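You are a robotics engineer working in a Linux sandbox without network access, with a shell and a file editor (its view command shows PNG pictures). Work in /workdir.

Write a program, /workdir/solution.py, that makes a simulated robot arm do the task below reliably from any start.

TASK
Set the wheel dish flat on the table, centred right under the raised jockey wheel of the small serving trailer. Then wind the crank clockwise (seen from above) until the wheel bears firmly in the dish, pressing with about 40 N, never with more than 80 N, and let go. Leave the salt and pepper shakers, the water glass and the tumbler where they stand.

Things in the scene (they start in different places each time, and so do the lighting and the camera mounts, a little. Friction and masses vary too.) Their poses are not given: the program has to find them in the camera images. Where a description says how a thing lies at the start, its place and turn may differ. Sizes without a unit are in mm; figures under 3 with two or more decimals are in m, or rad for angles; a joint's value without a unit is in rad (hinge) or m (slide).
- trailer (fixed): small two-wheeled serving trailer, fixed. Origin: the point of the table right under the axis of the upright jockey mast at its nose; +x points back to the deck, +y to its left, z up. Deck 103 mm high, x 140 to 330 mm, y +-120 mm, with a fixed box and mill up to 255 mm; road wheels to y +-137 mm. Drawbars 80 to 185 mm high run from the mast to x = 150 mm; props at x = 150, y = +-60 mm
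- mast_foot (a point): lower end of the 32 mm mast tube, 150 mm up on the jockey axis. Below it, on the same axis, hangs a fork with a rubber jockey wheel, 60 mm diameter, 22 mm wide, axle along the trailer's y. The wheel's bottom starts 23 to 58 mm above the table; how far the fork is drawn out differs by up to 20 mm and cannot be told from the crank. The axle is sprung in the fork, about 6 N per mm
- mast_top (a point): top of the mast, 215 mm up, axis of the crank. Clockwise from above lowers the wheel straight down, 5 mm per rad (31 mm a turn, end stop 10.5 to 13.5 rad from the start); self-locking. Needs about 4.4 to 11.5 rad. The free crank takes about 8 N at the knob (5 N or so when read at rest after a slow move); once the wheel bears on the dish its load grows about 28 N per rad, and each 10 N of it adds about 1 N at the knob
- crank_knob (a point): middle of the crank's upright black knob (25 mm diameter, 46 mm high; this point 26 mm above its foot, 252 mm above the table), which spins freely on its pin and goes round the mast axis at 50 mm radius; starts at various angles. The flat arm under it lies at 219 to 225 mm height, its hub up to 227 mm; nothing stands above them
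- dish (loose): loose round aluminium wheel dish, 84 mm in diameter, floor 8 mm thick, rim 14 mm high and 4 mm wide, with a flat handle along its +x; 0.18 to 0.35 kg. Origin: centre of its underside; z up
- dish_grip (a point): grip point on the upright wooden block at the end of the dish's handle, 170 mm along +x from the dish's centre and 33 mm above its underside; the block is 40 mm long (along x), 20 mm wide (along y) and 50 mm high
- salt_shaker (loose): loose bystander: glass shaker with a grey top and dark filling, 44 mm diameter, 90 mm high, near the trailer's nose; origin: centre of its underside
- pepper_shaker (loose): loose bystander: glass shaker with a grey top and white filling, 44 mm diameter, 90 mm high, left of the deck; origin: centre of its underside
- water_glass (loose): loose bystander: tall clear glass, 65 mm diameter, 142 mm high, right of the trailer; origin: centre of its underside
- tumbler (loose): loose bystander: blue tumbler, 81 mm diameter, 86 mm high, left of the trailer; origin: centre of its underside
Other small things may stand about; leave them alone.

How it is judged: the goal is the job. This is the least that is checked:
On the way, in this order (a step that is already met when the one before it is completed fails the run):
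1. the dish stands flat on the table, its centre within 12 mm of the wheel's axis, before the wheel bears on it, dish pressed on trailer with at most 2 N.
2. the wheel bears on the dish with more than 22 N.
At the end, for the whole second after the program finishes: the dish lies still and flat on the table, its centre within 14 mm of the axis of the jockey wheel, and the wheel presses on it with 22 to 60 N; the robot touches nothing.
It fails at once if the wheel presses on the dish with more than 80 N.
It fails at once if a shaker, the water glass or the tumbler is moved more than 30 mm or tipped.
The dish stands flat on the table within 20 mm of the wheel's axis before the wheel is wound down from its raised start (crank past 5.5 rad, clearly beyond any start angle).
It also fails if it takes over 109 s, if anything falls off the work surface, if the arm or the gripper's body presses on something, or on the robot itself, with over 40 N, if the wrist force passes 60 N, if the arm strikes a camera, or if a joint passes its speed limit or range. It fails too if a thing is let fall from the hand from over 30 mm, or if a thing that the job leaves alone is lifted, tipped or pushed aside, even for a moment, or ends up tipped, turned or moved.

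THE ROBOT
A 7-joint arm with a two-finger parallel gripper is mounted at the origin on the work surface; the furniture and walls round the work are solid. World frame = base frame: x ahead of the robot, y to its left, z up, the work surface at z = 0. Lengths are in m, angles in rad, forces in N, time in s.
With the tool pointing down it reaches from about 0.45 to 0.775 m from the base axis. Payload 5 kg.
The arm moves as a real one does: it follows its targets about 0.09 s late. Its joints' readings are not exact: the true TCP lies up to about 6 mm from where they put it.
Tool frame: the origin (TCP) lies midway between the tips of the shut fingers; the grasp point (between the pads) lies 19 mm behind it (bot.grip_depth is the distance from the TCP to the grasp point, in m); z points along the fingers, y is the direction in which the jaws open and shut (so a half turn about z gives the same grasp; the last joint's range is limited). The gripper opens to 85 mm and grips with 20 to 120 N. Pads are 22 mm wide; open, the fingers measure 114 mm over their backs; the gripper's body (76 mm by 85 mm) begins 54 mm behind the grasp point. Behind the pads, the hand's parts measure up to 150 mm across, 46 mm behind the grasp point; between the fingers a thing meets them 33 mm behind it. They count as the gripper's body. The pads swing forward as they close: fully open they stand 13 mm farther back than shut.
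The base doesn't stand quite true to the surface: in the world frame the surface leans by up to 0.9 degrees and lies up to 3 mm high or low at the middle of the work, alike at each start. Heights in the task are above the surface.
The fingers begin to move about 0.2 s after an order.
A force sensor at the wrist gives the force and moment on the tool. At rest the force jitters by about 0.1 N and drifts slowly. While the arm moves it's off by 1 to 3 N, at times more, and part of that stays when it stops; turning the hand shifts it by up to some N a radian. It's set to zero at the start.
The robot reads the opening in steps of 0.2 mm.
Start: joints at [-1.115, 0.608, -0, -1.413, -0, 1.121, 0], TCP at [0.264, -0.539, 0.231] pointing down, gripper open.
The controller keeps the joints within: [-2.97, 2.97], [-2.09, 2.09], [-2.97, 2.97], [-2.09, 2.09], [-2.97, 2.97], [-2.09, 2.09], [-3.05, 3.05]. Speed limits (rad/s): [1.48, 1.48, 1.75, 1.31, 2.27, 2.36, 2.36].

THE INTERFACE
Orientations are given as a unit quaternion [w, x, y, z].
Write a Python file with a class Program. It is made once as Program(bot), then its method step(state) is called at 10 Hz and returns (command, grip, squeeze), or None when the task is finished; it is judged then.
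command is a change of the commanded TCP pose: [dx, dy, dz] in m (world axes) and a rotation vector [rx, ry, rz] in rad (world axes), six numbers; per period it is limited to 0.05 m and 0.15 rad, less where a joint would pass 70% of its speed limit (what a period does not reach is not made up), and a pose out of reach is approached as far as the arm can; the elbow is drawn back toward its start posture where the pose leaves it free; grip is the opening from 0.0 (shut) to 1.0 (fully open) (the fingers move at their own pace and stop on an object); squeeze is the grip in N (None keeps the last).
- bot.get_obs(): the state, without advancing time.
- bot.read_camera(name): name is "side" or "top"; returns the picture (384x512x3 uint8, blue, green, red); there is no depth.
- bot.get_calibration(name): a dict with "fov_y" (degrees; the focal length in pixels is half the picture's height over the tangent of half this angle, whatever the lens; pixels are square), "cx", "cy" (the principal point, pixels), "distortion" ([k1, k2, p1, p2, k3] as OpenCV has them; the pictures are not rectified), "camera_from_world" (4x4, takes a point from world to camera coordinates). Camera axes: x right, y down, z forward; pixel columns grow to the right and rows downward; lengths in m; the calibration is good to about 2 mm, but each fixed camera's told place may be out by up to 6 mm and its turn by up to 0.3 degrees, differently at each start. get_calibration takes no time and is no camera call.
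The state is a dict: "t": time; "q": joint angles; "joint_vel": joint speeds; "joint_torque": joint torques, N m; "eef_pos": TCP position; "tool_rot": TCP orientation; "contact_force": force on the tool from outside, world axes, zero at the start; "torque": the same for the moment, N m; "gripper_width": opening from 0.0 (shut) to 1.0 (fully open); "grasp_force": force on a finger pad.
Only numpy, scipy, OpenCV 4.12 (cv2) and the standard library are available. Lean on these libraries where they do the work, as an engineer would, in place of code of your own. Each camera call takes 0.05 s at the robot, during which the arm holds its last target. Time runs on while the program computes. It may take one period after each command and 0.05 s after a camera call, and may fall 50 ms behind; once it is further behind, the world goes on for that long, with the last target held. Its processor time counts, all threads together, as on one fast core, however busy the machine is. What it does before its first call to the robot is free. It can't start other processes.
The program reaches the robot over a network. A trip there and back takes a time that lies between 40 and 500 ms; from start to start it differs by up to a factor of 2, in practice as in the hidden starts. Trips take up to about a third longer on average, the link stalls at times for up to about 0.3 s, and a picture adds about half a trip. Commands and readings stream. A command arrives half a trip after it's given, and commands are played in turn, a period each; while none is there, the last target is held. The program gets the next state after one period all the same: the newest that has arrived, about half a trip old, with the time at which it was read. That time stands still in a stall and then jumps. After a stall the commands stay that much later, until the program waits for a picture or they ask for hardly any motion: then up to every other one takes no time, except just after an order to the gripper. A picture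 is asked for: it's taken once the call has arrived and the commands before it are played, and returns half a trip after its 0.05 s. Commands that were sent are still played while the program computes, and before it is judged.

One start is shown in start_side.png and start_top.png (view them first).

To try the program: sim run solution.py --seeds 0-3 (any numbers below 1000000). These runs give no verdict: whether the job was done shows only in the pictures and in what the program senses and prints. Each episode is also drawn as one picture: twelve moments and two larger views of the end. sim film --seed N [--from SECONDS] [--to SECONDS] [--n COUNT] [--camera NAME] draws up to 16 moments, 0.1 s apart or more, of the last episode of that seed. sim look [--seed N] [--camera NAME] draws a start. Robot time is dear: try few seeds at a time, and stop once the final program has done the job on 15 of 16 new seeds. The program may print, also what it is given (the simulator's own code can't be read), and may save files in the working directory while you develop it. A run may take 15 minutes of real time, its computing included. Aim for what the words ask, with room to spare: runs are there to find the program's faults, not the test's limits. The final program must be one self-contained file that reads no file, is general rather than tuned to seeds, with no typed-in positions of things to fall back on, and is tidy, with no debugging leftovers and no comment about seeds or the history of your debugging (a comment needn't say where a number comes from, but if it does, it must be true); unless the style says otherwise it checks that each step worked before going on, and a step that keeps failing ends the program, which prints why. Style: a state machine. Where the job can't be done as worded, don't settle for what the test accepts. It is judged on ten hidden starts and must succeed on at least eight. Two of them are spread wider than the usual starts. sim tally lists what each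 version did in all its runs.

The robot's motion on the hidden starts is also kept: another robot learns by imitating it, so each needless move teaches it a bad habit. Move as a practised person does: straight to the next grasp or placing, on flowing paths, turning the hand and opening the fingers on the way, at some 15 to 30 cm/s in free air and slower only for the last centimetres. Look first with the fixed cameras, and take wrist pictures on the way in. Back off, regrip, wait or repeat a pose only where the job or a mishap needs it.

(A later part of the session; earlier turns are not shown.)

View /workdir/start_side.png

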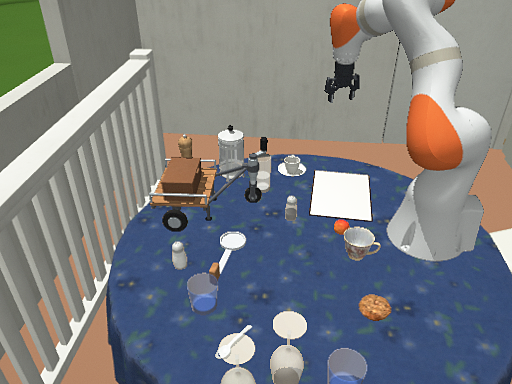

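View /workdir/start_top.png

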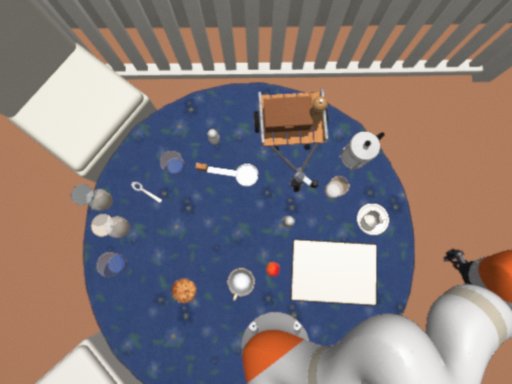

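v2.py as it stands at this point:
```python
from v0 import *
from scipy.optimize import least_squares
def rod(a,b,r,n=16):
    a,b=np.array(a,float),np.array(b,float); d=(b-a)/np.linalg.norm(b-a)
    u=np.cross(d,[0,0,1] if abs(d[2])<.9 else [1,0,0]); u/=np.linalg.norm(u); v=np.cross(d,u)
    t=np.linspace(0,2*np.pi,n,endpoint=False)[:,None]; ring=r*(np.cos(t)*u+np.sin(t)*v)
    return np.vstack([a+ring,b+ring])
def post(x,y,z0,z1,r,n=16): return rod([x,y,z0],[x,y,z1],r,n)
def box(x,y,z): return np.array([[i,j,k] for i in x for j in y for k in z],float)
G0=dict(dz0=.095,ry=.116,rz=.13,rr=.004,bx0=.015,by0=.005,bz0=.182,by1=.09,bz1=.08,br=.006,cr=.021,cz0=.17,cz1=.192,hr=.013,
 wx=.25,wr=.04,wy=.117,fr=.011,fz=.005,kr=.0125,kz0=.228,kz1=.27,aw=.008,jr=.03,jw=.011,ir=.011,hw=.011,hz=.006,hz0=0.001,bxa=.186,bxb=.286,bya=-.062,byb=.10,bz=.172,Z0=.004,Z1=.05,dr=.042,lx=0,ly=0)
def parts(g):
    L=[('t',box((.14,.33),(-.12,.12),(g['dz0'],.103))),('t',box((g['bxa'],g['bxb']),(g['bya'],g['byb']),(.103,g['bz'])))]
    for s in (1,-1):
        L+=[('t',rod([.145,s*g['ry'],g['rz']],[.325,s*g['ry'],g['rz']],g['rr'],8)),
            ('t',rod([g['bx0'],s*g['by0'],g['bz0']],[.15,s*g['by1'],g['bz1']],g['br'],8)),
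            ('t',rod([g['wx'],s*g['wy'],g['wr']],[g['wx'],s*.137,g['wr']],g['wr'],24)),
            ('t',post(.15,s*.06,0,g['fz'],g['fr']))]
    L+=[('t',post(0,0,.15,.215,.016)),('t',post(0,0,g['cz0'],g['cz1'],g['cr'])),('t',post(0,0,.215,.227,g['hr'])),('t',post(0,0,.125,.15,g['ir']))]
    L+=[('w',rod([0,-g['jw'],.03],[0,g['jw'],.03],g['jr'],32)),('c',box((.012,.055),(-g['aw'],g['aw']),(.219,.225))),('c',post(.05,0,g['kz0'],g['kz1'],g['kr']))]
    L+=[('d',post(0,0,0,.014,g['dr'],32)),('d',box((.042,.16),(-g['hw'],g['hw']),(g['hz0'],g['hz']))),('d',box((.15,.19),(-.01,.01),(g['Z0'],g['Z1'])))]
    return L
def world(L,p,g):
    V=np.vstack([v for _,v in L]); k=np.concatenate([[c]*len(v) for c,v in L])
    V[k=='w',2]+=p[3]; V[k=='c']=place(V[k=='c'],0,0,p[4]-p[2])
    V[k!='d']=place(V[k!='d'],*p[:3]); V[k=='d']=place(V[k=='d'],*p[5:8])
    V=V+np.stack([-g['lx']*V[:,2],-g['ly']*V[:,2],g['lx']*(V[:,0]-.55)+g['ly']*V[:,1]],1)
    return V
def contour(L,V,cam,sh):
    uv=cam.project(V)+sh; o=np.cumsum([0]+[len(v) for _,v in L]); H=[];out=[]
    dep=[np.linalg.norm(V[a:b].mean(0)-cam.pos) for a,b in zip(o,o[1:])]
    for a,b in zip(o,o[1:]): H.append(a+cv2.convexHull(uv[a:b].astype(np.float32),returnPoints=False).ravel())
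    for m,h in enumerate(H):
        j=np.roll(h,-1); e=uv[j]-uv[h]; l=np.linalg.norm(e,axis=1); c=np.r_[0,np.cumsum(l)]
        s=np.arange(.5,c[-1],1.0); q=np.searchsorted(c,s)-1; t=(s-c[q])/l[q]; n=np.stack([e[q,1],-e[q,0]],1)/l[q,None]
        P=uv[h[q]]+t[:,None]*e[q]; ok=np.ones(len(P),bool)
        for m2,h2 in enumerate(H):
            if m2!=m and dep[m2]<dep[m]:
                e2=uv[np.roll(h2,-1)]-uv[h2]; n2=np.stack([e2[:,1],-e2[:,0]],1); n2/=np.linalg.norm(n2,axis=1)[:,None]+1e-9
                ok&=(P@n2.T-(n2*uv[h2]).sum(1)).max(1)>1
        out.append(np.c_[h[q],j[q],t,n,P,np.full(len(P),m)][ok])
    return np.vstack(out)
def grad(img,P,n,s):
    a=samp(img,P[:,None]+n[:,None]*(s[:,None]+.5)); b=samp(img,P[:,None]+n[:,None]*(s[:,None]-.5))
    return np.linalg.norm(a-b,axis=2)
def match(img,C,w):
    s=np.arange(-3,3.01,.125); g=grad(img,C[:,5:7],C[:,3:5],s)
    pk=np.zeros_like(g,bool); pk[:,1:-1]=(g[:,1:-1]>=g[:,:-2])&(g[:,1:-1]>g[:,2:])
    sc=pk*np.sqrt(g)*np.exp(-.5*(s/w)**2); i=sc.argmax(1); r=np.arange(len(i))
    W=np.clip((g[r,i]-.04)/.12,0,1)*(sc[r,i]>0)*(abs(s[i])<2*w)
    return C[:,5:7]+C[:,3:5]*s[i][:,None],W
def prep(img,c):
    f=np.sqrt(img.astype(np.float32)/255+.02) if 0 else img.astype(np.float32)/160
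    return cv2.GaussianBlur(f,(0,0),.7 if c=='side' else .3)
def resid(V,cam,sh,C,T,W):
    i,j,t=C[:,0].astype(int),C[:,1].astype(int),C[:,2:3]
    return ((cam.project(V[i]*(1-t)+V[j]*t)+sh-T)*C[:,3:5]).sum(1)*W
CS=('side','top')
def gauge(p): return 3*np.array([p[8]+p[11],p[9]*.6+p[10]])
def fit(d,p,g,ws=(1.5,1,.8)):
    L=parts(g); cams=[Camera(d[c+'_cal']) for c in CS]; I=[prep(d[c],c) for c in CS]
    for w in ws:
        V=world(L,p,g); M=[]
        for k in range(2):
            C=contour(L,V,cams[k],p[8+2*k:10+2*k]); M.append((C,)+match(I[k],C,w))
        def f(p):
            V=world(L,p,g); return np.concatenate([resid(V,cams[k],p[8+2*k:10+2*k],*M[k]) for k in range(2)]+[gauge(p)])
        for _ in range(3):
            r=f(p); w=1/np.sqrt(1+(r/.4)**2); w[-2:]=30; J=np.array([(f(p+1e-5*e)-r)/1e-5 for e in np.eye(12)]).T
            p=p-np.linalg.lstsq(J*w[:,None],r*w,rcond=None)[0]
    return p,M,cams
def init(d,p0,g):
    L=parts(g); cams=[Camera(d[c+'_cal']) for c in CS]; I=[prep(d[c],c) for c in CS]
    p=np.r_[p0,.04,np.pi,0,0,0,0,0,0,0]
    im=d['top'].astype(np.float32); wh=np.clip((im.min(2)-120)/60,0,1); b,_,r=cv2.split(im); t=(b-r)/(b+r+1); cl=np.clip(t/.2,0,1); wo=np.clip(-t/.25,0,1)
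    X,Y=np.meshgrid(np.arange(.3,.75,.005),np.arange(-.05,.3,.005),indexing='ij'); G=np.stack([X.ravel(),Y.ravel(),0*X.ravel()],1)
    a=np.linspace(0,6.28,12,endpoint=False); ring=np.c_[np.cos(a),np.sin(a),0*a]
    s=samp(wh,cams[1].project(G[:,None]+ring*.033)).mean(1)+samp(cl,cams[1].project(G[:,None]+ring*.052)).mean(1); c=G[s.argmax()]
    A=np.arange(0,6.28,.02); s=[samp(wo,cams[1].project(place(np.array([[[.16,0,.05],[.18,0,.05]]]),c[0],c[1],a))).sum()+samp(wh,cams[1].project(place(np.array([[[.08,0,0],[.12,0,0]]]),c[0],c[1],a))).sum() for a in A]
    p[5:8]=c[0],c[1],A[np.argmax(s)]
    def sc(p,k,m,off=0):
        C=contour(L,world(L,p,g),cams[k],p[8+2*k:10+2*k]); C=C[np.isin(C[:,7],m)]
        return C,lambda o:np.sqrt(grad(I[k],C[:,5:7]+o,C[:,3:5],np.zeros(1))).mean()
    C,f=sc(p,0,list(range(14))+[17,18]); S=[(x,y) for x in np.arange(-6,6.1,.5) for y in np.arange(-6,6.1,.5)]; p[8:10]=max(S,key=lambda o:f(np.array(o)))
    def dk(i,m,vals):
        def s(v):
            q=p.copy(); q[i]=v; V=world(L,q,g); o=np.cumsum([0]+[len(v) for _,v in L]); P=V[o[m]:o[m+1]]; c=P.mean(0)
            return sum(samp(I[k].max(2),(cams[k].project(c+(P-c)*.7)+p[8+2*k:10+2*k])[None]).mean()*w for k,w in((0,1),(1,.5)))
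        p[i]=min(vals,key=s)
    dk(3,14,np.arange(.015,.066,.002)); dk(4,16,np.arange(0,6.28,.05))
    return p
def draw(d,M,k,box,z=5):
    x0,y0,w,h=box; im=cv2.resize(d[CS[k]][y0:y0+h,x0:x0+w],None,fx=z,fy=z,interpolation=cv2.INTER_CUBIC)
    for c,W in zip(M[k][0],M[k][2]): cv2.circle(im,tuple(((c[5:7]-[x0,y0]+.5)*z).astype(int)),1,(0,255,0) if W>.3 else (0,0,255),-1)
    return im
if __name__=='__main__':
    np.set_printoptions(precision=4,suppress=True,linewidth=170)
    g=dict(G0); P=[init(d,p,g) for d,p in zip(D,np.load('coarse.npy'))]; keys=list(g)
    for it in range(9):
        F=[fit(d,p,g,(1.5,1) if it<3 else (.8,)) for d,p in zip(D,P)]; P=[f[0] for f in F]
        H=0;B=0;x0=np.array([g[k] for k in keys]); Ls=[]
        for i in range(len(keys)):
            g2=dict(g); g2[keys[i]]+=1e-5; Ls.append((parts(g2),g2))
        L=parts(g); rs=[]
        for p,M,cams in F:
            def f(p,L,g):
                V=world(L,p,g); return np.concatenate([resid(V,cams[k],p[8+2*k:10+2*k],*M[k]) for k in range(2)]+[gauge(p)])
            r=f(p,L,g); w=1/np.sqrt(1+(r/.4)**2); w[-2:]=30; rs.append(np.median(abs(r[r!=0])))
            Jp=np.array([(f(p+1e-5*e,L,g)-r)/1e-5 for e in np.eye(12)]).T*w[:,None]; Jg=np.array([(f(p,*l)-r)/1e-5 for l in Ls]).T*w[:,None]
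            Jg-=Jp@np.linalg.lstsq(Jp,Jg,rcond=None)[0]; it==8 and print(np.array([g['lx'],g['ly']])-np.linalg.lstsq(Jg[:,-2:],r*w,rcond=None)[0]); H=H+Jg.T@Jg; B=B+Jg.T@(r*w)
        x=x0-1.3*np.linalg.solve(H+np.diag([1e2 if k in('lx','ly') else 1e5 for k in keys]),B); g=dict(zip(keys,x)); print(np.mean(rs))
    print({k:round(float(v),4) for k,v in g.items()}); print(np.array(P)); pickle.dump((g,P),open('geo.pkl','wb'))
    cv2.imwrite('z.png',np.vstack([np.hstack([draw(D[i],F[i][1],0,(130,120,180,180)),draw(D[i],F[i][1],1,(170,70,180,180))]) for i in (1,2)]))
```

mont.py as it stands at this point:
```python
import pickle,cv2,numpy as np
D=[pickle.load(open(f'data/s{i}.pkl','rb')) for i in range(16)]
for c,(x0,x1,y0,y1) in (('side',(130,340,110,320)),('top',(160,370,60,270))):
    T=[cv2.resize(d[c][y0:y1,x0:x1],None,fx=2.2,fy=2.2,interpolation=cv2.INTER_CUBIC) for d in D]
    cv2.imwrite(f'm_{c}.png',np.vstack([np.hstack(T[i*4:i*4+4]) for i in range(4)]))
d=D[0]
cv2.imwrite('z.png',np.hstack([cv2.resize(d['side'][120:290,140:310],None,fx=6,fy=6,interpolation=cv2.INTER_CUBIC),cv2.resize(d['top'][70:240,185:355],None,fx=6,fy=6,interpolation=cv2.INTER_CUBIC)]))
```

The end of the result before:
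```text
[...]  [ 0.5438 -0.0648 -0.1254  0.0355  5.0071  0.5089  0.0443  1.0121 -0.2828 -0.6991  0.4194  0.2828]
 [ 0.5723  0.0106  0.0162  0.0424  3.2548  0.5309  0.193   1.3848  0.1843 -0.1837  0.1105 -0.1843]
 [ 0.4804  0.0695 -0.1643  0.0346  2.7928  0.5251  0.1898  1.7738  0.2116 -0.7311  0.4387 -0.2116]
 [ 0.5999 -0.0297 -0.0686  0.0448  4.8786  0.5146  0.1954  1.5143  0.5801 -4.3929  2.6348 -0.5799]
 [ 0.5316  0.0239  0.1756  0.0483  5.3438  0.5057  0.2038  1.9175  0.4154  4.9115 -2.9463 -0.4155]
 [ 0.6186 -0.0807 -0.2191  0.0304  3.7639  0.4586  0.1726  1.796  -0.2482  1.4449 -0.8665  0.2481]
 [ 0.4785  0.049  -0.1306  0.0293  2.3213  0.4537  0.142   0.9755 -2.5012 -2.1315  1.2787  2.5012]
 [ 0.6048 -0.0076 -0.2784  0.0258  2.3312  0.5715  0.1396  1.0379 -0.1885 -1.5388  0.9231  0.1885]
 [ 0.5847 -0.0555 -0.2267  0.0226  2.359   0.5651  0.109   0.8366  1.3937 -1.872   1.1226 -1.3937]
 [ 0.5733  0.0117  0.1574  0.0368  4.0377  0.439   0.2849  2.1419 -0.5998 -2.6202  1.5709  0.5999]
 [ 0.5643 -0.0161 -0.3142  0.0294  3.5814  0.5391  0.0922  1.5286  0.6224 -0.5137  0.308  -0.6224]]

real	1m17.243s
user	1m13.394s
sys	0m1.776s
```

```bash
cd /workdir; export OMP_NUM_THREADS=1; sed -i 's/p\[9\]\*.6+p\[10\]/p[9]*.6-p[10]/' v2.py; python3 v2.py | tail -38
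```

```text
0.24149584524958803
0.23454656214766884
0.2290652112974894
0.2265012572560317
[0.0047 0.0036]
[0.006  0.0034]
[0.0074 0.0045]
[0.01  0.001]
[0.0037 0.0029]
[0.0057 0.003 ]
[0.0098 0.0021]
[0.0076 0.0022]
[0.0056 0.0026]
[0.0036 0.0038]
[0.006 0.004]
[0.0067 0.0023]
[0.0051 0.0018]
[0.0054 0.0032]
[0.0068 0.0035]
[0.0069 0.0033]
0.23217312180083297
{'dz0': 0.0943, 'ry': 0.1134, 'rz': 0.1259, 'rr': 0.0049, 'bx0': 0.0148, 'by0': 0.0015, 'bz0': 0.183, 'by1': 0.0904, 'bz1': 0.0843, 'br': 0.0063, 'cr': 0.0208, 'cz0': 0.1698, 'cz1': 0.1892, 'hr': 0.0119, 'wx': 0.2498, 'wr': 0.0404, 'wy': 0.1206, 'fr': 0.0108, 'fz': 0.0049, 'kr': 0.0116, 'kz0': 0.2272, 'kz1': 0.2669, 'aw': 0.0079, 'jr': 0.0285, 'jw': 0.0088, 'ir': 0.0108, 'hw': 0.0109, 'hz': 0.0035, 'hz0': 0.0032, 'bxa': 0.1865, 'bxb': 0.287, 'bya': -0.0596, 'byb': 0.1013, 'bz': 0.1761, 'Z0': 0.0027, 'Z1': 0.0448, 'dr': 0.0419, 'lx': 0.0064, 'ly': 0.0033}
[[ 0.5825 -0.0157 -0.0376  0.0294  3.5891  0.5609  0.1646  1.4413  1.0166  1.5162  0.9095 -1.0166]
 [ 0.587  -0.081   0.13    0.0469  3.74    0.4511  0.0845  1.6745 -0.2238 -1.7385 -1.0433  0.2239]
 [ 0.503  -0.0007 -0.0791  0.0376  4.3363  0.5461  0.0955  0.843  -0.268   1.3258  0.7952  0.268 ]
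 [ 0.4703 -0.0676  0.1913  0.0433  3.2729  0.3729  0.2067  1.4604  0.0957 -0.7693 -0.4613 -0.0957]
 [ 0.6393  0.0332 -0.097   0.0324  2.5398  0.4756  0.0939  1.2635 -1.0021  0.168   0.1005  1.0022]
 [ 0.5439 -0.0669 -0.1258  0.0355  5.0084  0.509   0.0422  1.0119 -0.3079 -0.349  -0.2094  0.3079]
 [ 0.5722  0.0101  0.0163  0.0425  3.2498  0.5309  0.1923  1.3844  0.1596 -0.0869 -0.052  -0.1596]
 [ 0.4805  0.0676 -0.165   0.0346  2.7914  0.5252  0.1878  1.7736  0.1885 -0.3182 -0.1908 -0.1885]
 [ 0.6009 -0.0431 -0.0694  0.0449  4.8788  0.5149  0.1821  1.515   0.304  -2.0725 -1.2435 -0.304 ]
 [ 0.5299  0.0383  0.1749  0.0469  5.3665  0.5049  0.2176  1.9165  0.7987  1.8722  1.1231 -0.7988]
 [ 0.6182 -0.0758 -0.2201  0.0301  3.7812  0.4585  0.1767  1.7957 -0.0928  0.704   0.4224  0.0928]
 [ 0.479   0.043  -0.1317  0.0295  2.3231  0.4541  0.1358  0.9774 -2.5936 -0.8827 -0.5295  2.5936]
 [ 0.6054 -0.0121 -0.2794  0.0258  2.336   0.572   0.1349  1.0413 -0.2433 -0.7131 -0.4278  0.2433]
 [ 0.5851 -0.0611 -0.2274  0.0229  2.3535  0.5654  0.1036  0.8371  1.2995 -0.8615 -0.5169 -1.2995]
 [ 0.5739  0.0041  0.1562  0.0372  4.021   0.4384  0.279   2.1399 -0.8352 -1.2327 -0.7399  0.8353]
 [ 0.5644 -0.0175 -0.3151  0.0293  3.5736  0.5392  0.0907  1.528   0.6176 -0.2677 -0.1607 -0.6176]]
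```

```bash
cd /workdir; cat > part_vision.py <<'E'
"""Put the wheel dish under the trailer's jockey wheel and wind the wheel down on it.

The scene is measured by fitting outline models of the trailer and the dish to
the two fixed cameras' pictures. Lengths are in m, angles in rad, forces in N.
"""
from collections import deque
from enum import Enum, auto

import cv2
import numpy as np
from scipy import ndimage
from scipy.spatial.transform import Rotation

cv2.setNumThreads(1)

PERIOD = 0.1
REACH = (0.45, 0.775)

HANDLE = 0.170              # dish centre to the middle of its wooden block
BLOCK_WIDTH = 0.020
DISH_RADIUS = 0.042
DISH_FLOOR = 0.008
DISH_RIM = 0.014
CRANK_RADIUS = 0.050
KNOB_WIDTH = 0.025
KNOB_TOP = 0.272
LEAD = 0.005                # wheel travel per rad of the crank
LOAD_PER_RAD = 28.0
DRAG_PER_LOAD = 0.1         # extra force at the knob per N of wheel load
WANTED_LOAD = 40.0


class Failure(Exception):
    """A step that cannot be completed; the message says why."""


# ---------------------------------------------------------------- geometry

def heading(angle):
    return np.stack([np.cos(angle), np.sin(angle)], axis=-1)


def wrap(angle, span=2 * np.pi):
    return (angle + span / 2) % span - span / 2


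def place(points, x, y, yaw):
    """Points of a thing's own frame, with the thing standing at x, y, yaw."""
    c, s = np.cos(yaw), np.sin(yaw)
    return points @ np.array([[c, s, 0], [-s, c, 0], [0, 0, 1]]) + [x, y, 0]


def ring(radius, z, n):
    return np.c_[radius * heading(np.arange(n) * 2 * np.pi / n), np.full(n, z)]


def rod(a, b, radius, n=8):
    axis = np.subtract(b, a)
    rim = Rotation.align_vectors([axis], [[0, 0, 1]])[0].apply(ring(radius, 0, n))
    return np.vstack([rim + a, rim + b])


def post(x, y, z0, z1, radius, n=16):
    return np.vstack([ring(radius, z0, n), ring(radius, z1, n)]) + [x, y, 0]


def box(xs, ys, zs):
    return np.array([[x, y, z] for x in xs for y in ys for z in zs], float)


# Convex solids in their thing's frame. Sizes that the task does not give, and
# those of rounded parts, were fitted to camera pictures.
SIDES = (1, -1)
BODY = [box((0.14, 0.33), (-0.12, 0.12), (0.0943, 0.103)),
        box((0.1865, 0.287), (-0.06, 0.101), (0.103, 0.176)),
        *[rod((0.145, s * 0.1134, 0.126), (0.325, s * 0.1134, 0.126), 0.005) for s in SIDES],
        *[rod((0.25, s * 0.1206, 0.0404), (0.25, s * 0.137, 0.0404), 0.0404, 24) for s in SIDES],
        *[post(0.15, s * 0.06, 0, 0.005, 0.011) for s in SIDES],
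        *[rod((0.015, s * 0.0015, 0.183), (0.15, s * 0.0904, 0.0843), 0.0063) for s in SIDES],
        post(0, 0, 0.125, 0.15, 0.011), post(0, 0, 0.15, 0.215, 0.016),
        post(0, 0, 0.17, 0.189, 0.021), post(0, 0, 0.215, 0.227, 0.012)]
WHEEL = [rod((0, -0.0088, 0.03), (0, 0.0088, 0.03), 0.0285, 32)]
CRANK = [box((0.012, 0.055), (-0.008, 0.008), (0.219, 0.225)),
         post(CRANK_RADIUS, 0, 0.227, 0.267, 0.0116)]
DISH = [post(0, 0, 0, DISH_RIM, DISH_RADIUS, 32),
        box((DISH_RADIUS, 0.16), (-0.011, 0.011), (0.003, 0.0035)),
        box((0.15, 0.19), (-0.01, 0.01), (0.003, 0.045))]

# Probe points, by the colour expected at them, for the coarse search from above.
TRAILER_PROBES = {
    "wood": box((0.15, 0.23, 0.31), np.linspace(-0.1, 0.1, 5), (0.1,)),
    "grey": np.vstack([np.linspace((0, 0, 0.2), (0.125, s * 0.073, 0.1), 6) for s in SIDES]
                      + [box((0.16, 0.24, 0.32), (-0.115, 0.115), (0.12,))]),
    "cloth": np.vstack([box((0.128,), (-0.12, -0.1, -0.03, 0, 0.03, 0.1, 0.12), (0.1,)),
                        box((0.15, 0.175), (-0.14, 0.14), (0.1,))])}
DISH_PROBES = {
    "wood": box((0.16, 0.17, 0.18), (0,), (0.04,)),
    "grey": np.vstack([ring(0.033, 0, 12), box((0, 0.06, 0.09, 0.12), (0,), (0,))]),
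    "cloth": np.vstack([ring(0.053, 0, 12)[1:], box((0.08, 0.12, 0.16), (-0.025, 0.025), (0,))])}


# ------------------------------------------------------------------ vision

def sample(image, pixels):
    pixels = pixels.astype(np.float32)
    return cv2.remap(image, pixels[..., 0], pixels[..., 1], cv2.INTER_LINEAR)


class View:
    """One picture with its camera's calibration."""

    def __init__(self, picture, calibration):
        self.focal = picture.shape[0] / 2 / np.tan(np.radians(calibration["fov_y"]) / 2)
        self.centre = np.array([calibration["cx"], calibration["cy"]])
        self.distortion = np.asarray(calibration["distortion"], float)
        pose = np.asarray(calibration["camera_from_world"], float)
        self.rotation, self.translation = pose[:3, :3], pose[:3, 3]
        self.position = -self.rotation.T @ self.translation
        self.image = cv2.GaussianBlur(picture.astype(np.float32), (0, 0), 0.6)
        blue, green, red = cv2.split(self.image)
        self.brightness = cv2.max(cv2.max(blue, green), red)
        self.blueness = (blue - red) / (blue + red + 1)

    def project(self, points):
        """Pixels of world points (OpenCV's lens model, without its costly Jacobian)."""
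        p = points @ self.rotation.T + self.translation
        x, y = p[..., 0] / p[..., 2], p[..., 1] / p[..., 2]
        k1, k2, p1, p2, k3 = self.distortion
        r = x * x + y * y
        gain = 1 + r * (k1 + r * (k2 + r * k3)) + 2 * (p1 * y + p2 * x)
        return np.stack([x * gain + p2 * r, y * gain + p1 * r], axis=-1) * self.focal + self.centre

    def likeness(self, colour):
        """How much each pixel looks like cloth, wood or grey metal, in any light."""
        tint = self.blueness
        return np.clip({"cloth": tint / 0.2, "wood": -tint / 0.2, "grey": 1 - abs(tint) / 0.25}[colour], 0, 1)

    def things(self):
        """Mask of what is not the blue cloth or its small print."""
        cloth = (self.blueness > 0.2).astype(np.float32)
        share = cv2.blur(cloth, (61, 61)) + 1e-6
        tint, level = (cv2.blur(a * cloth, (61, 61)) / share for a in (self.blueness, self.brightness))
        mask = (self.blueness < np.maximum(0.62 * tint, 0.12)) | (self.brightness > 1.2 * level)
        mask = cv2.morphologyEx(mask.astype(np.uint8), cv2.MORPH_CLOSE, np.ones((2, 2), np.uint8))
        return mask

    def contrast(self, pixels, normals):
        """Colour step across edges at these pixels."""
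        return np.linalg.norm(sample(self.image, pixels + normals / 2)
                              - sample(self.image, pixels - normals / 2), axis=-1)

    def nearest_edges(self, pixels, normals, spread):
        """The nearest clear edge along each normal, and a weight for it."""
        steps = np.arange(-3, 3.01, 0.125)
        step = self.contrast(pixels[:, None] + normals[:, None] * steps[:, None], normals[:, None])
        peak = step >= ndimage.maximum_filter1d(step, 3, axis=1)
        best = (peak * np.sqrt(step) * np.exp(-0.5 * (steps / spread) ** 2)).argmax(axis=1)
        weight = np.clip((step[np.arange(len(best)), best] - 6) / 20, 0, 1)
        return pixels + normals * steps[best, None], weight * (abs(steps[best]) < 2 * spread)


def search(view, probes, name):
    """Coarse x, y, yaw of a thing anywhere in the arm's reach, from the top view."""
    cell, margin, extent = 0.006, 60, REACH[1] + 0.05
    maps = {colour: view.likeness(colour) for colour in probes}
    xs = np.arange(0.2 - margin * cell, extent + margin * cell, cell)
    ys = np.arange(-0.5 - margin * cell, 0.5 + margin * cell, cell)
    nx, ny = len(xs) - 2 * margin, len(ys) - 2 * margin
    plane = np.stack(np.meshgrid(xs, ys, [0.0], indexing="ij"), axis=-1)[:, :, 0]
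    heights = {z for points in probes.values() for z in points[:, 2]}
    pixels = {z: view.project(plane + [0, 0, z]) for z in heights}
    layers = {(colour, z): cv2.blur(sample(maps[colour], pixels[z]), (2, 2))
              for colour, points in probes.items() for z in set(points[:, 2])}
    best = (-1, 0, 0, 0)
    for yaw in np.arange(0, 2 * np.pi, 0.09):
        score = 1
        for colour, points in probes.items():
            cells = np.rint(place(points, 0, 0, yaw)[:, :2] / cell).astype(int) + margin
            score = score * sum(layers[colour, z][i:i + nx, j:j + ny]
                                for (i, j), z in zip(cells, points[:, 2])) / len(points)
        i, j = np.unravel_index(score.argmax(), score.shape)
        best = max(best, (score[i, j], xs[i + margin], ys[j + margin], yaw))

    _, x, y, rough_yaw = best
    offsets = box(np.arange(-0.014, 0.015, 0.002), np.arange(-0.014, 0.015, 0.002), (0,))
    best = (-1, 0, 0, 0)
    for yaw in rough_yaw + np.arange(-0.1, 0.101, 0.02):
        score = np.prod([sample(maps[colour], view.project(offsets[:, None] + place(points, x, y, yaw))).mean(axis=1)
                         for colour, points in probes.items()], axis=0)
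        i = score.argmax()
        best = max(best, (score[i], x + offsets[i, 0], y + offsets[i, 1], yaw))
    if best[0] < 0.3:
        raise Failure(f"the {name} is not to be seen in the top picture")
    return best[1:]


def hull(pixels):
    """Corner indices of a solid's outline, its sides and their outward normals."""
    corners = cv2.convexHull(pixels.astype(np.float32), returnPoints=False).ravel()
    sides = pixels[np.roll(corners, -1)] - pixels[corners]
    return corners, sides, sides[:, ::-1] * [1, -1] / (np.linalg.norm(sides, axis=1, keepdims=True) + 1e-9)


class Outline:
    """Points, a pixel apart, on the visible outlines of the chosen solids.

    Each lies between two vertices, so it can be moved with the model.
    """

    def __init__(self, pixels, ranges, solids, chosen):
        hulls = [hull(pixels[solid]) for solid in solids]
        depths = [ranges[solid].mean() for solid in solids]
        rows = []
        for k in chosen:
            corners, sides, normals = hulls[k]
            corners = solids[k][corners]
            along = np.r_[0, np.cumsum(np.linalg.norm(sides, axis=1))]
            at = np.interp(np.arange(0.5, along[-1]), along, np.arange(len(along)))
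            side, share = at.astype(int), at % 1
            points = pixels[corners[side]] + share[:, None] * sides[side]
            seen = np.ones(len(points), bool)
            for solid, (tips, _, outward), depth in zip(solids, hulls, depths):
                if depth < depths[k]:
                    seen &= (points @ outward.T - (outward * pixels[solid[tips]]).sum(axis=1)).max(axis=1) > 1
            rows.append(np.c_[corners[side], np.roll(corners, -1)[side], share, normals[side]][seen])
        rows = np.vstack(rows)
        self.first, self.second = rows[:, 0].astype(int), rows[:, 1].astype(int)
        self.share, self.normals = rows[:, 2:3], rows[:, 3:]

    def at(self, pixels):
        return pixels[self.first] * (1 - self.share) + pixels[self.second] * self.share


class Scene:
    """Poses of the trailer, its wheel and crank, the dish and the table's lean.

    The two cameras' calibrations disagree a little. That is fitted too, as an
    offset shared between them.
    """

    TRAILER, GAP, CRANK_ANGLE, DISH_POSE = slice(0, 3), 3, 4, slice(5, 8)
    LEAN, DISAGREEMENT = slice(8, 10), slice(10, 12)
    OFFSET_SHARE = {"side": np.array([0.5, 0.72]), "top": np.array([-0.5, -0.28])}

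    def __init__(self, views):
        self.groups = [np.vstack(group) for group in (BODY, WHEEL, CRANK, DISH)]
        sizes = [len(solid) for solid in BODY + WHEEL + CRANK + DISH]
        self.solids = np.split(np.arange(sum(sizes)), np.cumsum(sizes)[:-1])
        self.wheel, self.knob = len(BODY), len(BODY + WHEEL + CRANK) - 1
        self.dish_solids = range(self.knob + 1, len(sizes))

        self.p = np.zeros(12)
        self.p[self.TRAILER] = search(views["top"], TRAILER_PROBES, "trailer")
        self.p[self.DISH_POSE] = search(views["top"], DISH_PROBES, "dish")
        self.register_side_view(views["side"])
        self.find_dark_part(views, self.wheel, self.GAP, np.arange(0.015, 0.068, 0.002))
        self.find_dark_part(views, self.knob, self.CRANK_ANGLE, np.arange(0, 2 * np.pi, 0.06))
        for spread in (1.5, 1.2, 0.9, 0.8):
            self.fit(views, spread)

    @property
    def mast(self):
        return self.p[:2]

    @property
    def dish(self):
        return self.p[self.DISH_POSE]

    def table_height(self, xy):
        return (xy - self.mast) @ self.p[self.LEAN]

    def vertices(self, p):
        body, wheel, crank, dish = self.groups
        v = np.vstack([place(np.vstack([body, wheel + [0, 0, p[self.GAP]]]), *p[self.TRAILER]),
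                       place(crank, p[0], p[1], p[self.CRANK_ANGLE]), place(dish, *p[self.DISH_POSE])])
        return v + np.c_[-v[:, 2:] * p[self.LEAN], (v[:, :2] - p[:2]) @ p[self.LEAN]]

    def pixels(self, name, view, points, p):
        return view.project(points + [*(self.OFFSET_SHARE[name] * p[self.DISAGREEMENT]), 0])

    def outline(self, name, view, chosen, extra=()):
        """Outline of the chosen solids, which extra solids may hide, and where it lies now."""
        v, solids = self.vertices(self.p), list(self.solids)
        for solid in extra:
            solids.append(np.arange(len(solid)) + len(v))
            v = np.vstack([v, solid])
        pixels = self.pixels(name, view, v, self.p)
        outline = Outline(pixels, np.linalg.norm(v - view.position, axis=1), solids, chosen)
        return outline, outline.at(pixels)

    def register_side_view(self, view):
        """Find the offset that lays the model, as seen from above, on the side picture."""
        outline, points = self.outline("side", view, [*range(len(BODY)), *self.dish_solids])
        offsets = box(np.arange(-0.026, 0.027, 0.002), np.arange(-0.033, 0.034, 0.003), (0,))
        middle = np.array([*self.mast, 0.05])
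        shifts = view.project(middle + offsets) - view.project(middle)
        score = np.sqrt(view.contrast(points[::3] + shifts[:, None], outline.normals[::3])).mean(axis=1)
        offset = offsets[score.argmax(), :2]
        self.p[self.DISAGREEMENT] = offset
        self.p[[0, 1, 5, 6]] -= np.tile(self.OFFSET_SHARE["top"] * offset, 2)

    def find_dark_part(self, views, solid, index, values):
        """Set one parameter to the value at which a black part covers the darkest pixels."""
        trials = []
        for self.p[index] in values:
            v = self.vertices(self.p)[self.solids[solid]]
            trials.append(0.7 * v + 0.3 * v.mean(axis=0))
        light = sum(weight * sample(views[name].brightness,
                                    self.pixels(name, views[name], np.array(trials), self.p)).mean(axis=1)
                    for name, weight in (("side", 1.0), ("top", 0.5)))
        self.p[index] = values[light.argmin()]

    def match(self, name, view, chosen, spread, extra=()):
        outline, points = self.outline(name, view, chosen, extra)
        return (name, view, outline, *view.nearest_edges(points, outline.normals, spread))

    def misfit(self, p, matches):
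        v = self.vertices(p)
        return np.concatenate([((outline.at(self.pixels(name, view, v, p)) - edges) * outline.normals).sum(axis=1) * weight
                               for name, view, outline, edges, weight in matches])

    def refine(self, matches, free, prior, stiffness):
        """Robust Gauss-Newton steps on the free parameters, drawn toward a prior."""
        error = self.misfit(self.p, matches)
        jacobian = np.array([self.misfit(self.p + 1e-5 * unit, matches) - error
                             for unit in np.eye(len(self.p))[free]]).T / 1e-5
        step = np.zeros(jacobian.shape[1])
        for _ in range(5):
            weighted = jacobian.T / (1 + ((error + jacobian @ step) / 0.4) ** 2)
            step = np.linalg.solve(weighted @ jacobian + stiffness,
                                   stiffness @ (prior - self.p[free]) - weighted @ error)
        self.p[free] += step

    def fit(self, views, spread):
        matches = [self.match(name, view, range(len(self.solids)), spread) for name, view in views.items()]
        prior, stiffness = self.p.copy(), np.ones(len(self.p))
        prior[self.LEAN], stiffness[self.LEAN] = 0, 2e4
        self.refine(matches, slice(None), prior, np.diag(stiffness))

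    def support(self, name, view, chosen, extra=()):
        """The share of the solids' visible outline that lies on an edge in the picture."""
        weight = self.match(name, view, chosen, 0.5, extra)[-1]
        return (weight > 0.3).sum() / max(len(weight), 1)
E
cat > tv.py <<'E'
import pickle,time,numpy as np,cv2
from part_vision import *
np.set_printoptions(precision=4,suppress=True,linewidth=190)
P=pickle.load(open('geo.pkl','rb'))[1]
T=[]
for i in range(16):
    d=pickle.load(open(f'data/s{i}.pkl','rb')); t=time.process_time()
    V={c:View(d[c],d[c+'_cal']) for c in ('side','top')}; S=Scene(V); t=time.process_time()-t
    print(i,'%.2f'%t,(wrap(S.p[:8]-P[i][:8])*1000).round(1),S.p[8:],[round(float(S.support('side',V['side'],c)),2) for c in (range(14),[S.wheel],[S.knob],S.dish_solids)])
    if i in (2,6,10,11): T.append(np.vstack([V[c].things()*255 for c in V]))
cv2.imwrite('z.png',np.hstack(T))
E
OMP_NUM_THREADS=1 python3 tv.py
```

View /workdir/z.png

```text
0 0.97 [ -0.9   0.5  -2.7  -0.4 -25.8  -0.1  -0.2  -0.3] [-0.0001  0.0062 -0.0082  0.0102] [0.8, 0.98, 1.0, 0.96]
1 0.36 [ 1.2 -0.3  1.5  0.8 -5.2  0.3  0.2  1.8] [ 0.0077  0.0011  0.0028 -0.0134] [0.85, 0.91, 0.97, 0.93]
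2 0.33 [-0.8  0.8 -0.   0.1 11.9 -0.5  0.1  0.7] [0.0055 0.0078 0.0012 0.0104] [0.83, 1.0, 1.0, 0.94]
3 0.39 [ 1.3 -0.4  4.   0.  10.9  0.1 -0.6 -0.7] [ 0.0154 -0.0015  0.0001 -0.0039] [0.82, 0.87, 0.78, 0.87]
4 0.31 [-0.5  0.3 -2.7 -0.3 26.6 -0.3  0.6  0.5] [0.0001 0.0022 0.0064 0.0001] [0.8, 0.98, 1.0, 0.9]
5 0.32 [ -0.1   0.3  -2.   -0.  -11.4   0.    0.1   0.4] [ 0.0037  0.0015  0.0023 -0.0028] [0.8, 1.0, 1.0, 0.94]
6 0.30 [ 0.8 -0.9  5.6  0.5  6.   0.3 -0.5 -1.5] [ 0.014   0.0003 -0.0006  0.0007] [0.83, 0.96, 0.83, 0.94]
7 0.34 [  0.3  -0.2   1.5   0.2 -14.9   0.2  -0.1  -0.3] [ 0.0089 -0.0001 -0.0009 -0.0013] [0.82, 0.9, 0.91, 0.9]
8 0.33 [  1.4  -0.7  -0.7   0.6 -25.4   0.7   0.7  -0.1] [ 0.0067 -0.0033 -0.0005 -0.0161] [0.85, 0.98, 0.97, 0.93]
9 0.31 [ -1.3   0.2  -5.1  -1.7 -15.7  -0.1  -0.6  -0.2] [-0.0019  0.0041 -0.007   0.0111] [0.8, 0.9, 0.98, 0.87]
10 0.34 [ -0.5   0.3  -0.5  -0.  -10.3  -0.2  -0.2  -0.6] [ 0.0044  0.0047 -0.      0.0053] [0.81, 0.88, 1.0, 0.92]
11 0.33 [-0.1  0.1 -0.  -0.1 18.  -0.6  0.3  0.6] [ 0.0074 -0.0016  0.0181 -0.0046] [0.87, 0.95, 1.0, 0.94]
12 0.31 [ 0.5 -0.7  0.1 -0.6 19.7  0.2 -0.3  1.6] [ 0.0044 -0.0022  0.0023 -0.0062] [0.8, 0.94, 1.0, 0.91]
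13 0.29 [ 0.4 -0.5 -0.8 -0.4 24.5  0.7  0.2 -1.6] [ 0.0031  0.0008 -0.0085 -0.0076] [0.82, 0.92, 0.93, 0.95]
14 0.53 [ 0.7 -0.2  0.7  0.2 -1.6 -0.3  1.1  1.5] [ 0.008   0.0008  0.0066 -0.009 ] [0.81, 0.95, 0.93, 0.95]
15 0.35 [ 0.3 -0.1  0.6  0.1  4.5  0.1 -0.1 -1.7] [ 0.0074  0.0017 -0.004  -0.0019] [0.82, 0.91, 1.0, 0.89]
```

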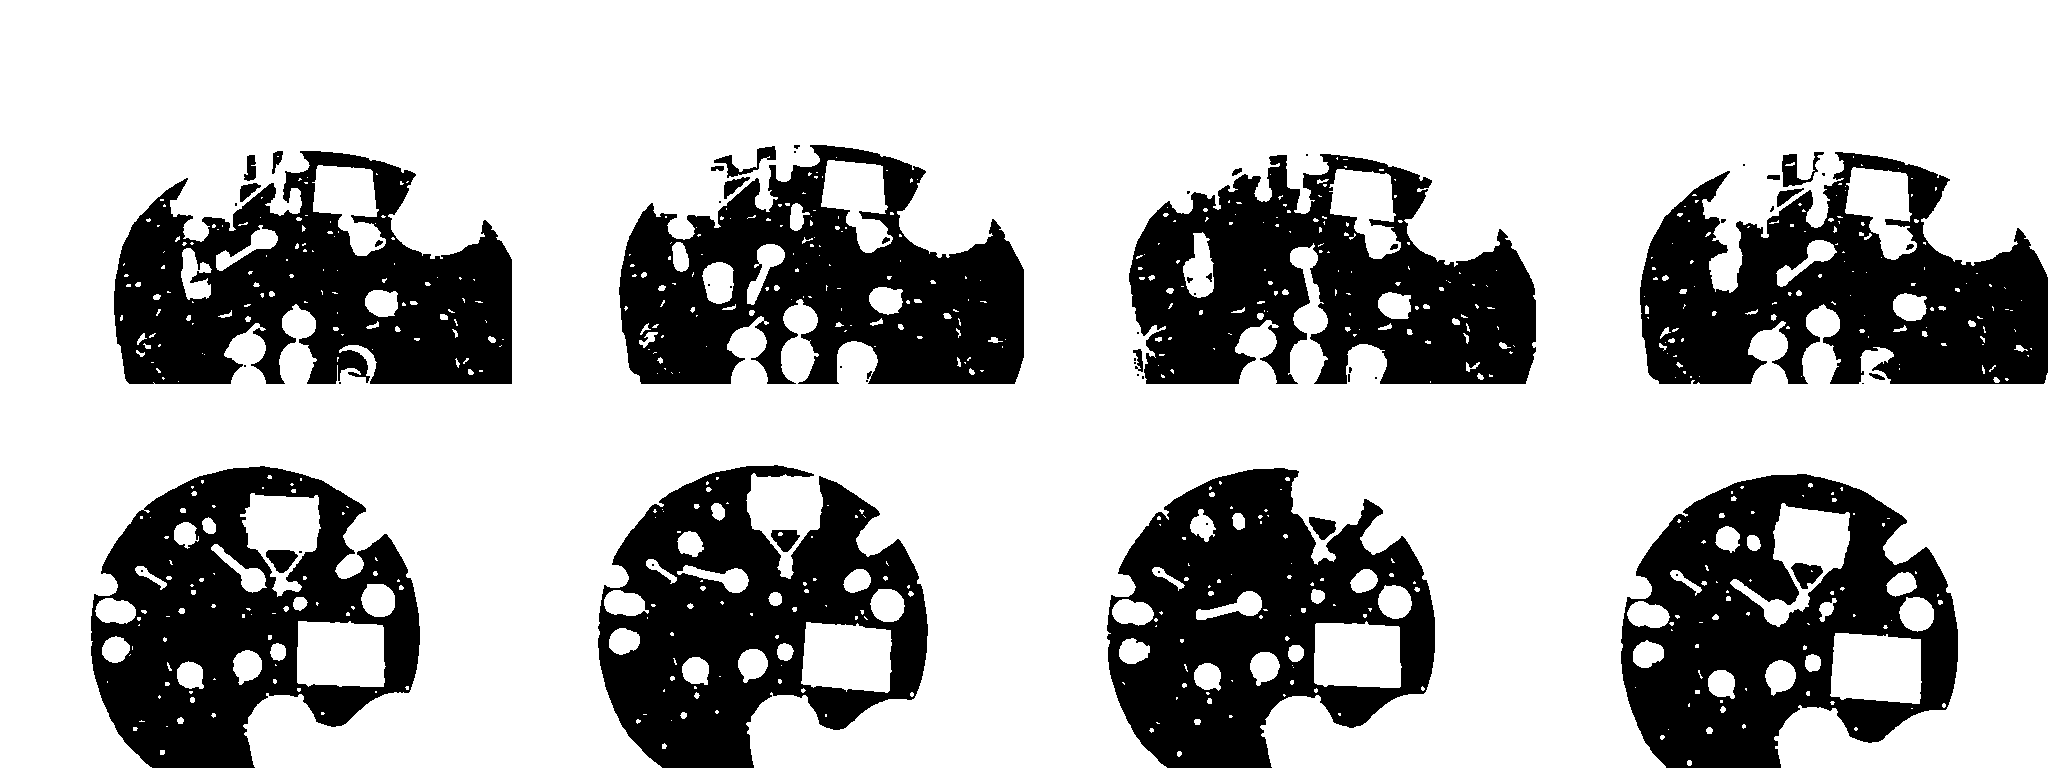

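```bash
cd /workdir; sed -i 's/stiffness\[self.LEAN\] = 0, 2e4/stiffness[self.LEAN] = 0, 1e5/' part_vision.py
cat > part_plan.py <<'E'


# ---------------------------------------------------------------- planning

class Clearance:
    """Distance to the nearest obstacle, at the dish's level and at the hand's."""

    CELL, HALF = 0.004, 0.5

    def __init__(self, scene, views):
        self.corner = scene.mast - self.HALF
        ticks = np.arange(0, 2 * self.HALF, self.CELL)
        plane = np.stack(np.meshgrid(*(self.corner[:, None] + ticks), [0.0], indexing="ij"), axis=-1)[:, :, 0]
        masks = {name: view.things() for name, view in views.items()}
        known = np.zeros_like(masks["top"])
        pixels = scene.pixels("top", views["top"], scene.vertices(scene.p), scene.p)
        for solid in scene.solids:
            cv2.fillConvexPoly(known, cv2.convexHull(np.rint(pixels[solid]).astype(np.int32)), 1)
        disc = cv2.getStructuringElement(cv2.MORPH_ELLIPSE, (7, 7))
        masks["top"][cv2.dilate(known, np.ones((3, 3), np.uint8)) > 0] = 0
        masks["top"] = cv2.morphologyEx(masks["top"], cv2.MORPH_OPEN, disc)
        masks["side"] = cv2.morphologyEx(masks["side"], cv2.MORPH_CLOSE, disc)

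        def level(heights, trailer_parts):
            filled = np.zeros(plane.shape[:2], np.uint8)
            for z in heights:
                filled |= np.prod([sample(masks[name], scene.pixels(name, view, plane + [0, 0, z], scene.p))
                                   for name, view in views.items()], axis=0, dtype=np.uint8)
            for part in trailer_parts:
                cells = (place(part, *scene.p[scene.TRAILER])[:, :2] - self.corner) / self.CELL
                cv2.fillConvexPoly(filled, cv2.convexHull(np.rint(cells[:, ::-1]).astype(np.int32)), 1)
            return cv2.distanceTransform(1 - filled, cv2.DIST_L2, 5) * self.CELL

        self.low = level((0.015, 0.04), [part for part in BODY if part[:, 2].min() < 0.05])
        self.high = level((0.05, 0.08), BODY + [post(0, 0, 0, KNOB_TOP, CRANK_RADIUS + KNOB_WIDTH / 2)])

    def distance(self, level, xy):
        cells = np.moveaxis((xy - self.corner) / self.CELL, -1, 0)
        return ndimage.map_coordinates(level, cells, order=1, mode="nearest")

    def carrying(self, centre, yaw):
        """Room left round the dish and the hand that holds it."""
        along, across = heading(yaw), heading(yaw + np.pi / 2)
        return np.min([self.distance(self.low, centre) - DISH_RADIUS,
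                       *(self.distance(self.low, centre + x * along) - 0.015 for x in (0.07, 0.11, 0.15, 0.18)),
                       *(self.distance(self.high, centre + HANDLE * along + y * across) - 0.04
                         for y in (-0.028, 0.028))], axis=0)


def plan_carry(clearance, dish, mast):
    """The shortest roomy sweep of the dish to the mast axis: centres and yaws."""
    t = np.linspace(0, 1, 25)
    bows, turns, swings = box(np.arange(-0.16, 0.161, 0.02), np.arange(-1.2, 1.21, 0.1), (-0.3, 0, 0.3)).T[:, :, None]
    chord = mast - dish[:2]
    sideways = np.array([-chord[1], chord[0]]) / np.linalg.norm(chord)
    arch = 4 * t * (1 - t)
    centres = dish[:2] + t[:, None] * chord + (bows * arch / 2)[..., None] * sideways
    yaws = dish[2] + turns * t + swings * arch
    hands = centres + HANDLE * heading(yaws)
    room = clearance.carrying(centres, yaws)
    radius = np.linalg.norm(hands, axis=-1)
    beyond = np.maximum(REACH[0] + 0.015 - radius, radius - REACH[1] + 0.025).clip(0)
    cost = (sum(np.linalg.norm(np.diff(track, axis=1), axis=-1).sum(axis=1) for track in (centres, hands))
            + 0.05 * abs(np.diff(yaws)).sum(axis=1)
            + 1500 * ((0.04 - room).clip(0) ** 2).mean(axis=1) + 3000 * (beyond ** 2).max(axis=1)
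            + 30 * (0.012 - room.min(axis=1)).clip(0))
    best = cost.argmin()
    if room[best, 3:].min() < 0.002:
        raise Failure("there is no free way for the dish to the jockey wheel")
    return centres[best], yaws[best]


def rounded(corners, cuts):
    """A dense path through poses (x, y, z, yaw), each inner corner cut by a curve."""
    corners, t = np.array(corners, float), np.linspace(0, 1, 30)[:, None]
    path = [corners[:1]]
    for before, corner, after, cut in zip(corners, corners[1:], corners[2:], cuts):
        a, b = (corner + (end - corner) * min(length / (np.linalg.norm((end - corner)[:3]) + 1e-9), 1)
                for end, length in zip((before, after), cut))
        path.append((1 - t) ** 2 * a + 2 * t * (1 - t) * corner + t ** 2 * b)
    return np.vstack(path + [corners[-1:]])


def timed(path, speed, landing=0.05, acceleration=0.6):
    """Poses along a path, one per period, from rest to a slow landing."""
    steps = np.diff(path, axis=0)
    lengths = np.maximum(np.linalg.norm(steps[:, :3], axis=1), abs(steps[:, 3]) * speed / 1.1)
    along = np.r_[0, np.cumsum(lengths + 1e-9)]
    s = np.linspace(0, along[-1], 400)
    points = np.stack([np.interp(s, along, column) for column in path.T], axis=1)
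    bend = np.linalg.norm(ndimage.gaussian_filter1d(np.gradient(points[:, :3], s, axis=0), 5, axis=0, order=1), axis=1) / s[1]
    v = np.minimum(speed, np.sqrt(1.5 * acceleration / (bend + 1e-6)))
    v = np.where(s > s[-1] - 0.012, np.minimum(v, landing), v)
    v[[0, -1]] = 0
    v = np.sqrt((v ** 2 + 2 * acceleration * abs(s[:, None] - s)).min(axis=1))
    times = np.r_[0, np.cumsum(2 * s[1] / (v[1:] + v[:-1]))]
    ticks = np.linspace(0, times[-1], int(np.ceil(times[-1] / PERIOD)) + 1)[1:]
    return np.stack([np.interp(ticks, times, column) for column in points.T], axis=1)
E
cat > tp.py <<'E'
import pickle,time,numpy as np,cv2
exec(open('part_vision.py').read()+open('part_plan.py').read())
T=[]
for i in range(16):
    d=pickle.load(open(f'data/s{i}.pkl','rb'))
    V={c:View(d[c],d[c+'_cal']) for c in ('side','top')}; S=Scene(V); t=time.process_time()
    C=Clearance(S,V); c,y=plan_carry(C,S.dish,S.mast); t=time.process_time()-t
    r=C.carrying(c,y); print(i,'%.2f'%t,r.min().round(3),r[0].round(3),y[[0,12,-1]].round(2),np.linalg.norm(c[-1]+.17*heading(y[-1])).round(3), S.p[3].round(4),S.p[8:10].round(4))
    im=np.dstack([C.low==0,C.high==0,C.high==0]).astype(np.uint8)*160; im=cv2.resize(im,None,fx=2,fy=2,interpolation=0)
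    f=lambda p:tuple(((p-C.corner)/.002)[::-1].astype(int))
    for a,b in zip(c[::6],y[::6]):
        h=a+.17*heading(b); cv2.circle(im,f(a),21,(0,255,0)); cv2.line(im,f(a),f(h),(0,255,0))
        for s in (-1,1): cv2.circle(im,f(h+s*.028*heading(b+1.57)),20,(0,0,255))
    T.append(im[::-1,::-1][60:420,0:380])
cv2.imwrite('z.png',np.vstack([np.hstack(T[i*4:i*4+4]) for i in range(4)]))
E
OMP_NUM_THREADS=1 python3 tp.py
```

View /workdir/z.png

```text
0 0.10 -0.024 -0.024 [1.44 2.04 2.04] 0.523 0.0288 [-0.0001  0.003 ]
1 0.07 0.043 0.062 [1.68 1.78 1.88] 0.543 0.0473 [0.0052 0.0003]
2 0.06 0.022 0.022 [0.84 1.04 1.24] 0.58 0.0369 [0.0035 0.0038]
3 0.08 0.031 0.055 [1.46 1.86 1.66] 0.467 0.0434 [ 0.0104 -0.0011]
4 0.07 0.068 0.087 [1.26 1.61 1.96] 0.605 0.0319 [-0.0003  0.0009]
5 0.07 0.044 0.051 [1.01 1.11 1.21] 0.61 0.0353 [0.0023 0.0007]
6 0.06 -0.018 -0.018 [1.38 2.03 2.08] 0.514 0.0424 [ 0.0083 -0.0003]
7 0.07 -0.005 -0.005 [1.77 2.07 1.77] 0.504 0.0346 [ 0.0059 -0.0005]
8 0.07 0.002 0.002 [1.51 1.61 1.71] 0.591 0.0453 [ 0.0046 -0.0026]
9 0.06 0.01 0.01 [1.92 1.92 1.92] 0.511 0.045 [-0.0013  0.0025]
10 0.06 0.046 0.046 [1.8 1.8 1.8] 0.586 0.0298 [0.0025 0.0021]
11 0.06 0.026 0.055 [0.98 1.08 1.18] 0.579 0.0294 [ 0.0045 -0.0011]
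12 0.10 0.004 0.004 [1.04 1.19 1.34] 0.662 0.0251 [ 0.0028 -0.002 ]
13 0.06 0.027 0.027 [0.84 0.99 1.14] 0.664 0.0224 [0.0021 0.0002]
14 0.07 0.063 0.066 [2.14 2.14 2.14] 0.505 0.0371 [ 0.0059 -0.0002]
15 0.07 0.028 0.087 [1.53 1.53 1.53] 0.592 0.0291 [0.0051 0.0009]
```

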